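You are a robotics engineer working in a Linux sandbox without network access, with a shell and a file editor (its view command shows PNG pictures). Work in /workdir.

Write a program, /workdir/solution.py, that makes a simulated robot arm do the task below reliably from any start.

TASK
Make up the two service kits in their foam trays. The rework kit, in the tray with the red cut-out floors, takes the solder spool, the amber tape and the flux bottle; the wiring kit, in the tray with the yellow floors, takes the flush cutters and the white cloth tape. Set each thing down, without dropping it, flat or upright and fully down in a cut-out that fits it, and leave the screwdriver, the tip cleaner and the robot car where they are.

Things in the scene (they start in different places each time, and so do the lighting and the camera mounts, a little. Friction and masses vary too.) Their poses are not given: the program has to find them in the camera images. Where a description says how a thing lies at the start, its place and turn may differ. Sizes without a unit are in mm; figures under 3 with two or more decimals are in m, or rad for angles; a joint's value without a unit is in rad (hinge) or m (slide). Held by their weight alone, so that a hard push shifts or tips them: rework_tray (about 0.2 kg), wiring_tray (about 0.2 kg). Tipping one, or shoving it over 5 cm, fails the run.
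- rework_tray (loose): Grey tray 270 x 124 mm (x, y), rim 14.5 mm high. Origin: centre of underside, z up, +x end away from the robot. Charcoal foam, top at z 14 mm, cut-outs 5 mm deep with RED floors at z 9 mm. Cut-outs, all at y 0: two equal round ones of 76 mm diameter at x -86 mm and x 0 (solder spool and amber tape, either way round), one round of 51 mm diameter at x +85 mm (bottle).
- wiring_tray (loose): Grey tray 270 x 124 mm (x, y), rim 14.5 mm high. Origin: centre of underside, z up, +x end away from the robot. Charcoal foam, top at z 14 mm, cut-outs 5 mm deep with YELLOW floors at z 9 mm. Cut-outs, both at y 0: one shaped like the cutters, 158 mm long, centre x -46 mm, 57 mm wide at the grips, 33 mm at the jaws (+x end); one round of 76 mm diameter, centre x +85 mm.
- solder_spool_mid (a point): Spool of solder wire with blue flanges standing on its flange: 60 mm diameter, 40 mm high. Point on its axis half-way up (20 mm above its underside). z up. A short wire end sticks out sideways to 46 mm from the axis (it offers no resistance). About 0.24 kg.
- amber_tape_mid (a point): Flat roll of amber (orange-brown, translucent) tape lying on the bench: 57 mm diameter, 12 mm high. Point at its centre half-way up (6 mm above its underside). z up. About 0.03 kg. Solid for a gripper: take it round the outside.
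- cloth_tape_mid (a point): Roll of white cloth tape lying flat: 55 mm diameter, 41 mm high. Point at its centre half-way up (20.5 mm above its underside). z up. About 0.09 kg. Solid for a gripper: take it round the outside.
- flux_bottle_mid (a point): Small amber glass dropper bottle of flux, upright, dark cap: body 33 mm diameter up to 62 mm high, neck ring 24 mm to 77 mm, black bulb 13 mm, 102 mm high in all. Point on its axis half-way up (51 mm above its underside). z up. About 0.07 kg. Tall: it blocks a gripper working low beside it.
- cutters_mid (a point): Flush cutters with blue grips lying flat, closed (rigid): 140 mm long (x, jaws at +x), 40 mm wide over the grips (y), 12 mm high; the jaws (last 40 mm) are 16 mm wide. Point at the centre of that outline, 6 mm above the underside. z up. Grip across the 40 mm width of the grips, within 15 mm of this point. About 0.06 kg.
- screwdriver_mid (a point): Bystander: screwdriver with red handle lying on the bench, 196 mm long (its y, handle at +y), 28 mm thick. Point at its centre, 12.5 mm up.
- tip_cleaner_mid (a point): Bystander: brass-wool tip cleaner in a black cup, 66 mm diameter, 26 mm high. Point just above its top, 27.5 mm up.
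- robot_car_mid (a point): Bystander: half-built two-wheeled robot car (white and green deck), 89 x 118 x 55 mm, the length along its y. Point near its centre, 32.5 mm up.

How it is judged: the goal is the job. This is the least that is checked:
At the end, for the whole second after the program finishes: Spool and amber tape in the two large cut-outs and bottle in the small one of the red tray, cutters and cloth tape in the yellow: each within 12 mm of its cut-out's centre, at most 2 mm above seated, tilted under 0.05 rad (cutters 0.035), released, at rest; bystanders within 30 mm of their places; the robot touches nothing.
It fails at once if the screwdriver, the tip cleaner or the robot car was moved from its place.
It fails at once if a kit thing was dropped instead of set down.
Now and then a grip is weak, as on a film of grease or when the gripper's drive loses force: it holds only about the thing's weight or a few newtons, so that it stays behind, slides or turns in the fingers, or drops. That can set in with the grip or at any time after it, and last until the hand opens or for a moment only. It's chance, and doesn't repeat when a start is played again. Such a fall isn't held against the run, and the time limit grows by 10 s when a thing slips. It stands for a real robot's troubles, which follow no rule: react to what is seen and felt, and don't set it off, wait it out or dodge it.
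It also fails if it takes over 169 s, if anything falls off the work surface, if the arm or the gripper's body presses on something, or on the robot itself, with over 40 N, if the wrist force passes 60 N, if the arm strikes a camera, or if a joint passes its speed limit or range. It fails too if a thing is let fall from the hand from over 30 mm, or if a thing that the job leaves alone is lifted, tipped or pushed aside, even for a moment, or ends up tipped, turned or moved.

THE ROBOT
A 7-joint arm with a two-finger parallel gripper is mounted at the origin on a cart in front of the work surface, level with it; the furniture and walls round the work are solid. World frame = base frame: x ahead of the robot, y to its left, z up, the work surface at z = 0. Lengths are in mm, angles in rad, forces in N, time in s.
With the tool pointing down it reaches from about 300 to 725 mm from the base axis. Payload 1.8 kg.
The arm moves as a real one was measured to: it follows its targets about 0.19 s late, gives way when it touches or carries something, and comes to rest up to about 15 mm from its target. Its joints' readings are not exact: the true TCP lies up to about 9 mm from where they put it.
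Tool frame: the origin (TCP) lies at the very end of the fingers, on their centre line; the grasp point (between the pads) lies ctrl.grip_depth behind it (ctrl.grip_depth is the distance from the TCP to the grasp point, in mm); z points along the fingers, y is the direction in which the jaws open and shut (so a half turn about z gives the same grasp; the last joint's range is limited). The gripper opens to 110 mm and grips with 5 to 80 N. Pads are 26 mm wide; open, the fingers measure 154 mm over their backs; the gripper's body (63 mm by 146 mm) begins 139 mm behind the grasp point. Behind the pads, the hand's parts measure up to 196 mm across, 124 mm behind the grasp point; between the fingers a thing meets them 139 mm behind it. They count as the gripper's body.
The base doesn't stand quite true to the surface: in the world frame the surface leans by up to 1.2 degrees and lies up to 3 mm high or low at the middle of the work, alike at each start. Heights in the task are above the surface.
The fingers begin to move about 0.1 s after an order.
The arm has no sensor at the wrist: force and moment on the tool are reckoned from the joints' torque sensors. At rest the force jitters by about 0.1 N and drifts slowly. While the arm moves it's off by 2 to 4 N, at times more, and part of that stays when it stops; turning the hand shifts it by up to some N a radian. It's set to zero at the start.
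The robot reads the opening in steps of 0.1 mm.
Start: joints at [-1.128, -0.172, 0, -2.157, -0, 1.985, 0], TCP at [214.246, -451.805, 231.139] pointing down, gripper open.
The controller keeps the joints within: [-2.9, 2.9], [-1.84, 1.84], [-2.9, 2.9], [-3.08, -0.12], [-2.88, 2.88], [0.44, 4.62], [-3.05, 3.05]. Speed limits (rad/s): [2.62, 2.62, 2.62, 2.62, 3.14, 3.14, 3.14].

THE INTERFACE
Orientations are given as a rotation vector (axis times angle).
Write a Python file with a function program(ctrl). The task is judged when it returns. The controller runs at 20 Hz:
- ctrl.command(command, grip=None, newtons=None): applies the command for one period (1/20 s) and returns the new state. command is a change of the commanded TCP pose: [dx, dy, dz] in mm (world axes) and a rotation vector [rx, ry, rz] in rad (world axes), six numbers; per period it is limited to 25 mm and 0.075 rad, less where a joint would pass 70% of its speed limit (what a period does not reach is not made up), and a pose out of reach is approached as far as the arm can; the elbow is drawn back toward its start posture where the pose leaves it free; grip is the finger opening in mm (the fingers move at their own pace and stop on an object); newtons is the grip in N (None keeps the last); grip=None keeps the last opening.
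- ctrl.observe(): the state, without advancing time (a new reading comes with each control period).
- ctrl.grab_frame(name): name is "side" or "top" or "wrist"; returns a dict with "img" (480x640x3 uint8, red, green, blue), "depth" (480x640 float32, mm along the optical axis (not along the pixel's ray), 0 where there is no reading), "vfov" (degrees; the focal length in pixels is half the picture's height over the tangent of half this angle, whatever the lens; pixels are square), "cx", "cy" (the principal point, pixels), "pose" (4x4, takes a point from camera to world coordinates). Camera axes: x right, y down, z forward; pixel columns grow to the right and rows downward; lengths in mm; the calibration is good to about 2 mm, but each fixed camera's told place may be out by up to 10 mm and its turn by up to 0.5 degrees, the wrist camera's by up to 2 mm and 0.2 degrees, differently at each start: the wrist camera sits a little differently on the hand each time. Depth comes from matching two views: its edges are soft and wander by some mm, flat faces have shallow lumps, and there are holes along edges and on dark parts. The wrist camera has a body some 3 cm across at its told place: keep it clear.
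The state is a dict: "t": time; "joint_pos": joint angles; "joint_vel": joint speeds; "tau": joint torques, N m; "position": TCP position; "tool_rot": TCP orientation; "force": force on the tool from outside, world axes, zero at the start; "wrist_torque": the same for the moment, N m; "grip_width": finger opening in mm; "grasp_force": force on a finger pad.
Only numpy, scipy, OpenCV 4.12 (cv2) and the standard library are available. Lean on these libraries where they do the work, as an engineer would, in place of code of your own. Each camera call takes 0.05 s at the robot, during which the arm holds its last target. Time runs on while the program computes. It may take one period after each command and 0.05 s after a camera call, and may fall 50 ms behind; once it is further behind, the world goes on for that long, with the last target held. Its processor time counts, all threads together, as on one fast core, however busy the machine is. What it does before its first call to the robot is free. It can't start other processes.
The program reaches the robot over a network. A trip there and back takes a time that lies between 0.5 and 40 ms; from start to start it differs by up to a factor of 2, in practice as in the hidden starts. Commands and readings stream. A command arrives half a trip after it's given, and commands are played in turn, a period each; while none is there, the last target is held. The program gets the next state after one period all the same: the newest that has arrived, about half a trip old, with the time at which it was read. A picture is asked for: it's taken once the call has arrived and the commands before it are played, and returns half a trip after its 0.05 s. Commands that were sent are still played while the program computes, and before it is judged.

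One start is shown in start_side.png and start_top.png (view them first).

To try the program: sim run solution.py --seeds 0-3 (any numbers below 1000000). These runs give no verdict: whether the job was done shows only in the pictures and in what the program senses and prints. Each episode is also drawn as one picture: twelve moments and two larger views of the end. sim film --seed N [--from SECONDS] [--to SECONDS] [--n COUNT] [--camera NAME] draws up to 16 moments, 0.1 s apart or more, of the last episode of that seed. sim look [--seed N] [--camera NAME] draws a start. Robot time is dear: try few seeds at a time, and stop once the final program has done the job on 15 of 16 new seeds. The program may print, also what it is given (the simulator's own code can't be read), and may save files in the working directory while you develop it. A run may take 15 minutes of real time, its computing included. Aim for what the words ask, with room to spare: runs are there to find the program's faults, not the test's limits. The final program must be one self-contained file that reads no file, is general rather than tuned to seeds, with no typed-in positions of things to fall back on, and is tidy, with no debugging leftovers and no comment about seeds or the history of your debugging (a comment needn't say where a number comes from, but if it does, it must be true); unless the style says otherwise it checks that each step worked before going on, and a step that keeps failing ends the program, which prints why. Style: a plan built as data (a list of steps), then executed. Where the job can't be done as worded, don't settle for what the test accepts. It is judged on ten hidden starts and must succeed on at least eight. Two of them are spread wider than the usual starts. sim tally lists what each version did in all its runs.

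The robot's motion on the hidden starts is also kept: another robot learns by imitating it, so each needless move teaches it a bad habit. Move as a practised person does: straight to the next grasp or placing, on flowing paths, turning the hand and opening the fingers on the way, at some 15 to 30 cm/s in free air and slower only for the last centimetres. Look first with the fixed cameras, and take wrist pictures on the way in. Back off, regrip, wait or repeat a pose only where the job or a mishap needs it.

View /workdir/start_side.png

View /workdir/start_top.png

```bash
cd /workdir; ls -la; sim --help; sim run --help; sim look --help; sim film --help; nproc; python3 -c "import cv2,scipy,numpy;print(cv2.__version__,scipy.__version__,numpy.__version__)"
```

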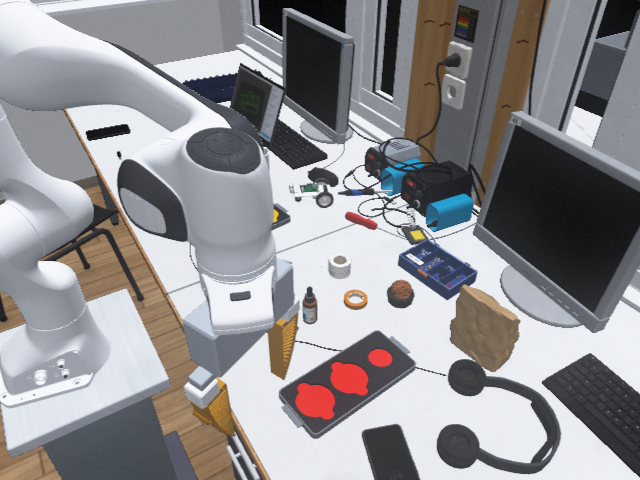

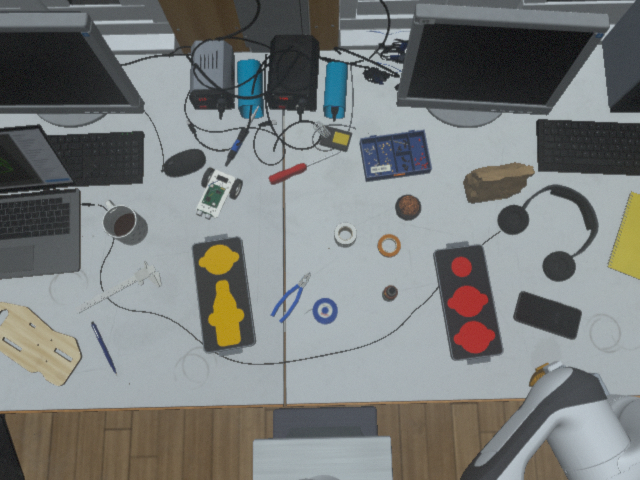

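```text
total 956
drwxr-xr-x  3 agent agent   4096 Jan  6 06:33 .
drwxr-xr-x 23 root  root    4096 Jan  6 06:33 ..
drwxr-xr-x  2 agent agent   4096 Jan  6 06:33 pics
-rw-r--r--  1 agent agent 485804 Jan  1  1970 start_side.png
-rw-r--r--  1 agent agent 476840 Jan  1  1970 start_top.png
usage: sim [-h] {run,look,film,tally} ...

positional arguments:
  {run,look,film,tally}

options:
  -h, --help            show this help message and exit
usage: sim run [-h] [--seeds SEEDS] [--film] program

positional arguments:
  program

options:
  -h, --help     show this help message and exit
  --seeds SEEDS
  --film
usage: sim look [-h] [--seed SEED] [--camera CAMERA]

options:
  -h, --help       show this help message and exit
  --seed SEED
  --camera CAMERA
usage: sim film [-h] [--seed SEED] [--from START] [--to STOP] [--n N]
                [--camera CAMERA]

options:
  -h, --help       show this help message and exit
  --seed SEED
  --from START
  --to STOP
  --n N
  --camera CAMERA
4
4.12.0 1.16.1 2.3.5
```

```bash
cd /workdir; mkdir -p data; cat > cap.py <<'E'
import pickle, numpy as np, os, glob
def program(ctrl):
    s=ctrl.observe()
    fr={n:ctrl.grab_frame(n) for n in ("top","side","wrist")}
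    k=len(glob.glob('data/cap*.pkl'))
    pickle.dump((s,fr),open(f'data/cap{k}_{os.getpid()}.pkl','wb'))
    np.set_printoptions(precision=3,suppress=True)
    print(s, ctrl.grip_depth, [a for a in dir(ctrl) if a[0]!='_'])
    for n,f in fr.items(): print(n,f['vfov'],f['cx'],f['cy'],f['pose'],f.keys())
E
time sim run cap.py --seeds 0-0; ls data pics; for s in 1 2 3; do sim look --seed $s --camera top; done; sim look --seed 0 --camera wrist
```

```text
seed 0: ran (1.52 s)
  peaks (forces smoothed over 0.04 s; joint_speed as a share of its limit): {'wrist_N': 0.04, 'joint_speed': 0.0}
  printed:
    {'t': 0.0, 'joint_pos': array([-1.128, -0.173,  0.   , -2.16 ,  0.   ,  1.985,  0.   ]), 'joint_vel': array([-0.004, -0.002, -0.003, -0.   ,  0.002,  0.006,  0.001]), 'tau': array([  0.104, -27.592,  -0.025,  25.345,   0.756,   2.676,   0.062]), 'position': array([ 213.715, -450.67 ,  230.117]), 'tool_rot': array([-2.654,  1.679,  0.003]), 'force': array([0., 0., 0.]), 'wrist_torque': array([-0.002, -0.001, -0.003]), 'grasp_force': 0.0, 'grip_width': 110.484} 18.9 ['Unreachable', 'command', 'grab_frame', 'grip_depth', 'observe']
    top 46.23731948967043 330.4566813227724 236.34387681765784 [[  -0.007   -0.978    0.206  343.703]
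     [  -1.       0.003   -0.02    30.919]
     [   0.019   -0.207   -0.978 1350.916]
     [   0.       0.       0.       1.   ]] dict_keys(['img', 'depth', 'vfov', 'cx', 'cy', 'pose'])
    side 49.54260288227837 323.1331135334835 236.62073496343822 [[   0.825   -0.361    0.434   23.396]
     [  -0.565   -0.516    0.644 -864.817]
     [  -0.009   -0.777   -0.63   887.02 ]
     [   0.       0.       0.       1.   ]] dict_keys(['img', 'depth', 'vfov', 'cx', 'cy', 'pose'])
    wrist 70.72820604607074 320.91739523765375 229.43685227177093 [[  -0.904   -0.415   -0.107  246.089]
     [  -0.428    0.875    0.224 -526.713]
     [   0.001    0.249   -0.969  451.424]
     [   0.       0.       0.       1.   ]] dict_keys(['img', 'depth', 'vfov', 'cx', 'cy', 'pose'])
1 run
data:
cap0_866.pkl

pics:
picture: /workdir/pics/look_1.png
picture: /workdir/pics/look_2.png
picture: /workdir/pics/look_3.png
picture: /workdir/pics/look_4.png

real	0m10.071s
user	0m0.031s
sys	0m0.004s
```

```bash
cd /workdir; sim run cap.py --seeds 1-11 | grep -v '^  ' ; ls -la data pics; python3 -c "
import pickle,glob,cv2,numpy as np
fs=sorted(glob.glob('data/cap*.pkl'))
ims=[pickle.load(open(f,'rb'))[1]['top']['img'][130:420,130:560] for f in fs]
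cv2.imwrite('v.png',np.vstack([np.hstack(ims[i:i+3]) for i in range(0,12,3)])[...,::-1])
"
```

View /workdir/v.png

View /workdir/pics/look_4.png

```text
seed 1: ran (1.5 s)
seed 2: ran (1.5 s)
seed 3: ran (1.52 s)
seed 4: ran (1.49 s)
seed 5: ran (1.52 s)
seed 6: ran (1.5 s)
seed 7: ran (1.49 s)
seed 8: ran (1.52 s)
seed 9: ran (1.52 s)
seed 10: ran (1.51 s)
seed 11: ran (1.52 s)
11 run
data:
total 75656
drwxr-xr-x 2 agent agent    4096 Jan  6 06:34 .
drwxr-xr-x 4 agent agent    4096 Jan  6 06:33 ..
-rw-r--r-- 1 agent agent 6452943 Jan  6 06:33 cap0_866.pkl
-rw-r--r-- 1 agent agent 6452943 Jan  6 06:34 cap10_1001.pkl
-rw-r--r-- 1 agent agent 6452943 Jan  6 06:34 cap11_1003.pkl
-rw-r--r-- 1 agent agent 6452943 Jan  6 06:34 cap1_936.pkl
-rw-r--r-- 1 agent agent 6452943 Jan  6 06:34 cap2_934.pkl
-rw-r--r-- 1 agent agent 6452943 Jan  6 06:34 cap3_937.pkl
-rw-r--r-- 1 agent agent 6452943 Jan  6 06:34 cap4_935.pkl
-rw-r--r-- 1 agent agent 6452943 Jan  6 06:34 cap5_969.pkl
-rw-r--r-- 1 agent agent 6452943 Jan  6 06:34 cap6_966.pkl
-rw-r--r-- 1 agent agent 6452943 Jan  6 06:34 cap7_972.pkl
-rw-r--r-- 1 agent agent 6452943 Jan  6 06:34 cap8_975.pkl
-rw-r--r-- 1 agent agent 6452943 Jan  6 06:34 cap9_998.pkl

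pics:
total 1876
drwxr-xr-x 2 agent agent   4096 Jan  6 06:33 .
drwxr-xr-x 4 agent agent   4096 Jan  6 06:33 ..
-rw-r--r-- 1 agent agent 490623 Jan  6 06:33 look_1.png
-rw-r--r-- 1 agent agent 491553 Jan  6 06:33 look_2.png
-rw-r--r-- 1 agent agent 489540 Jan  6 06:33 look_3.png
-rw-r--r-- 1 agent agent 431816 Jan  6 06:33 look_4.png
```

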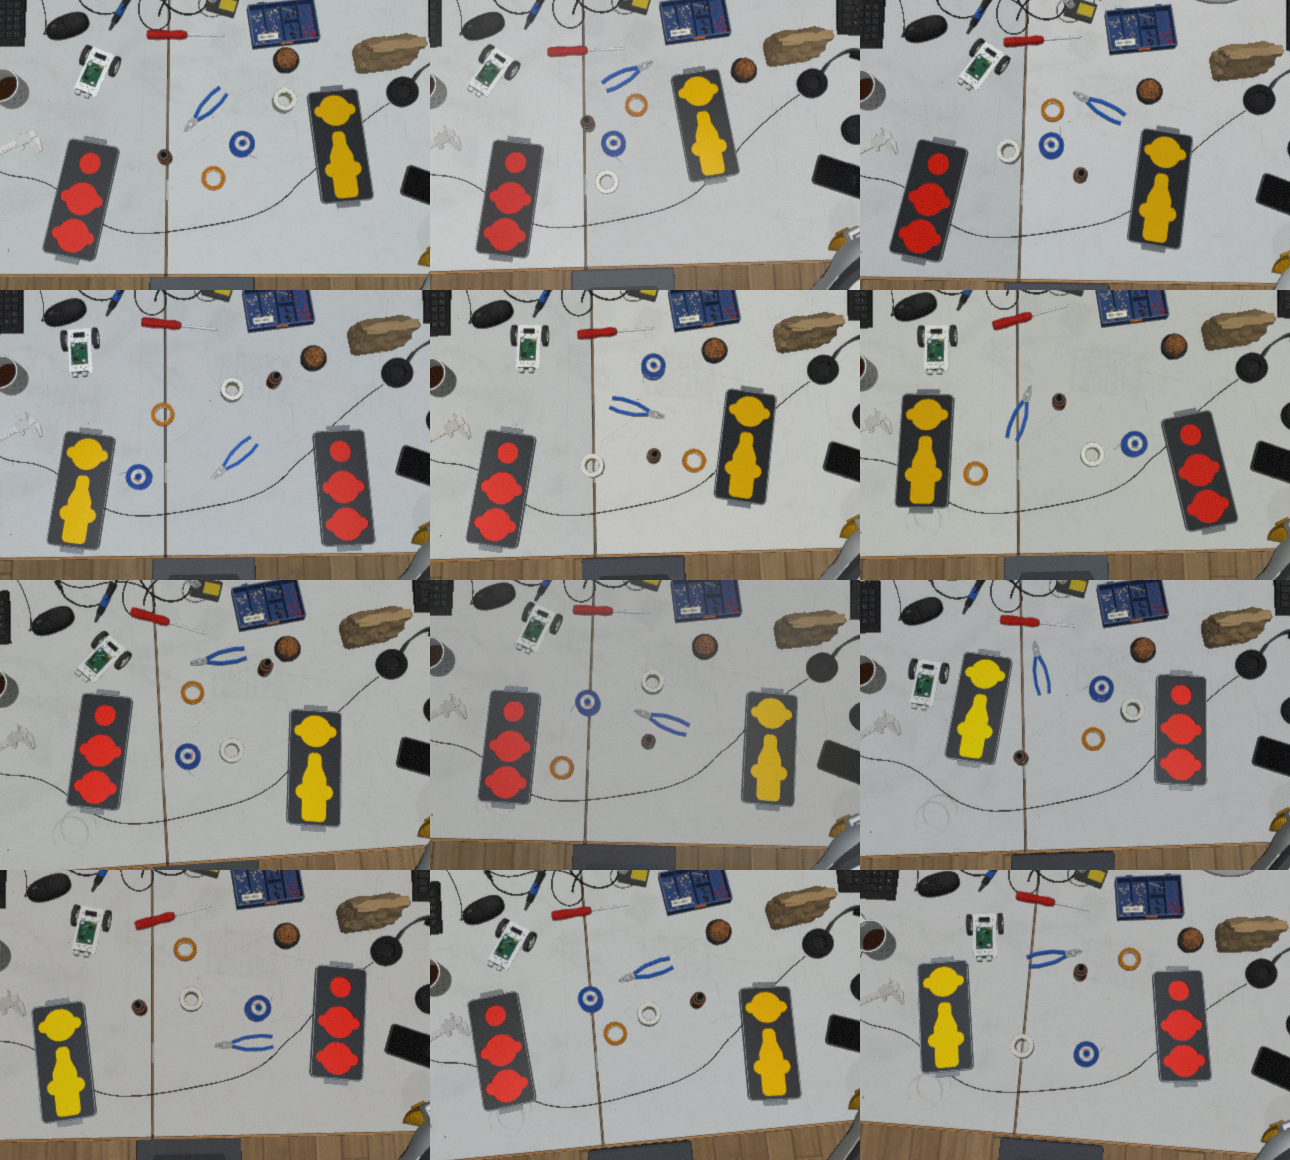

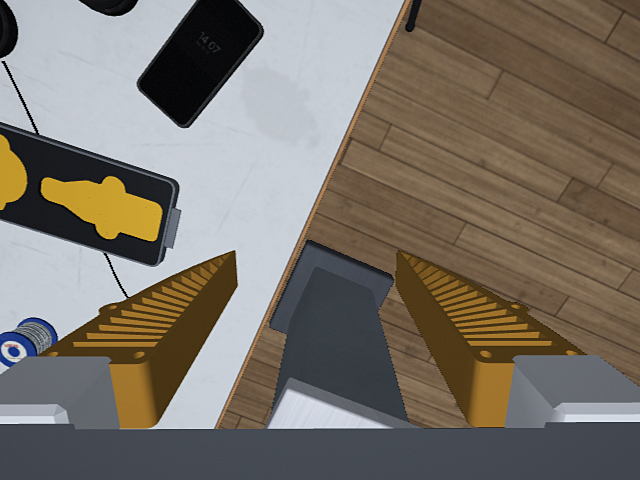

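```bash
cd /workdir; cat > an.py <<'E'
import pickle,glob,cv2,numpy as np
from scipy.spatial.transform import Rotation as R
np.set_printoptions(precision=3,suppress=True)
fs=sorted(glob.glob('data/cap*.pkl'))
def cloud(f):
    F=240/np.tan(np.radians(f['vfov'])/2)
    v,u=np.mgrid[:480,:640]
    d=f['depth']
    P=np.stack([(u-f['cx'])/F*d,(v-f['cy'])/F*d,d],-1)
    return P@f['pose'][:3,:3].T+f['pose'][:3,3]
out=[]
for k,fn in enumerate(fs):
    s,fr=pickle.load(open(fn,'rb'))
    row=[]
    for n in('top','side'):
        f=fr[n];P=cloud(f)
        m=(f['depth']>0)&(P[...,0]>300)&(P[...,0]<750)&(abs(P[...,1])<450)&(abs(P[...,2])<30)
        Q=P[m];w=np.ones(len(Q),bool)
        for th in(10,5,3,3,2):
            c=np.linalg.lstsq(np.c_[Q[w,0]-500,Q[w,1],np.ones(w.sum())],Q[w,2],rcond=None)[0]
            r=Q[:,2]-np.c_[Q[:,0]-500,Q[:,1],np.ones(len(Q))]@c;w=abs(r)<th
        print(k,n,c[:2]*1000,c[2].round(1),r[abs(r)<6].std().round(2),end=' | ')
        H=P[...,2]-(c[0]*(P[...,0]-500)+c[1]*P[...,1]+c[2])
        h=cv2.applyColorMap(np.clip((H+10)*4,0,255).astype('u1'),cv2.COLORMAP_TURBO);h[f['depth']==0]=0
        if n=='top': row=[cv2.resize(x[130:420,130:560],None,fx=2,fy=2,interpolation=cv2.INTER_NEAREST) for x in (f['img'][...,::-1],h)]
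    T=np.eye(4);T[:3,:3]=R.from_rotvec(s['tool_rot']).as_matrix();T[:3,3]=s['position']
    X=np.linalg.inv(T)@fr['wrist']['pose']; print(X[:3,3],R.from_matrix(X[:3,:3]).as_rotvec())
    out.append(np.hstack(row))
cv2.imwrite('v.png',np.vstack([out[0],out[6]]))
E
python3 an.py
```

View /workdir/v.png

```text
0 top [  1.748 -16.991] 9.1 3.0 | 0 side [ -1.999 -13.611] -2.1 2.89 | [  82.155    3.33  -221.466] [-0.196 -0.195  1.562]
1 top [  6.281 -10.55 ] 0.8 3.05 | 1 side [ 1.681 -8.065] 7.2 2.72 | [  82.146    3.331 -221.478] [-0.196 -0.195  1.562]
2 top [ -4.283 -16.959] -1.2 3.02 | 2 side [  4.711 -11.769] 3.4 2.75 | [  82.156    3.329 -221.493] [-0.196 -0.195  1.562]
3 top [  0.21  -22.728] 8.8 2.99 | 3 side [ -5.149 -26.474] 1.1 2.83 | [  82.149    3.329 -221.47 ] [-0.196 -0.195  1.562]
4 top [  4.598 -14.598] 2.4 3.02 | 4 side [  9.866 -11.22 ] 3.2 2.66 | [  82.144    3.35  -221.469] [-0.196 -0.195  1.562]
5 top [ -0.314 -11.959] -1.0 2.97 | 5 side [-28.814 -17.294] 0.6 3.1 | [  82.151    3.329 -221.479] [-0.196 -0.195  1.562]
6 top [  1.992 -15.096] -0.7 3.01 | 6 side [ -2.695 -13.323] 4.9 2.75 | [  82.146    3.338 -221.465] [-0.196 -0.195  1.562]
7 top [  3.894 -22.308] 7.8 3.06 | 7 side [  4.82  -17.712] 14.4 2.91 | [  82.15     3.316 -221.46 ] [-0.196 -0.195  1.562]
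8 top [  7.632 -17.822] -0.9 3.04 | 8 side [ 7.016 -8.681] 8.8 2.92 | [  82.159    3.339 -221.482] [-0.196 -0.195  1.562]
9 top [  4.901 -19.255] -0.0 2.97 | 9 side [  1.088 -19.427] 0.5 2.98 | [  82.159    3.32  -221.497] [-0.196 -0.195  1.562]
10 top [  3.794 -18.847] 0.4 3.02 | 10 side [-20.882 -20.042] 4.5 3.14 | [  82.143    3.311 -221.455] [-0.197 -0.195  1.562]
11 top [  8.706 -20.111] 2.5 3.02 | 11 side [  7.422 -11.428] -6.4 2.81 | [  82.143    3.36  -221.436] [-0.196 -0.195  1.562]
```

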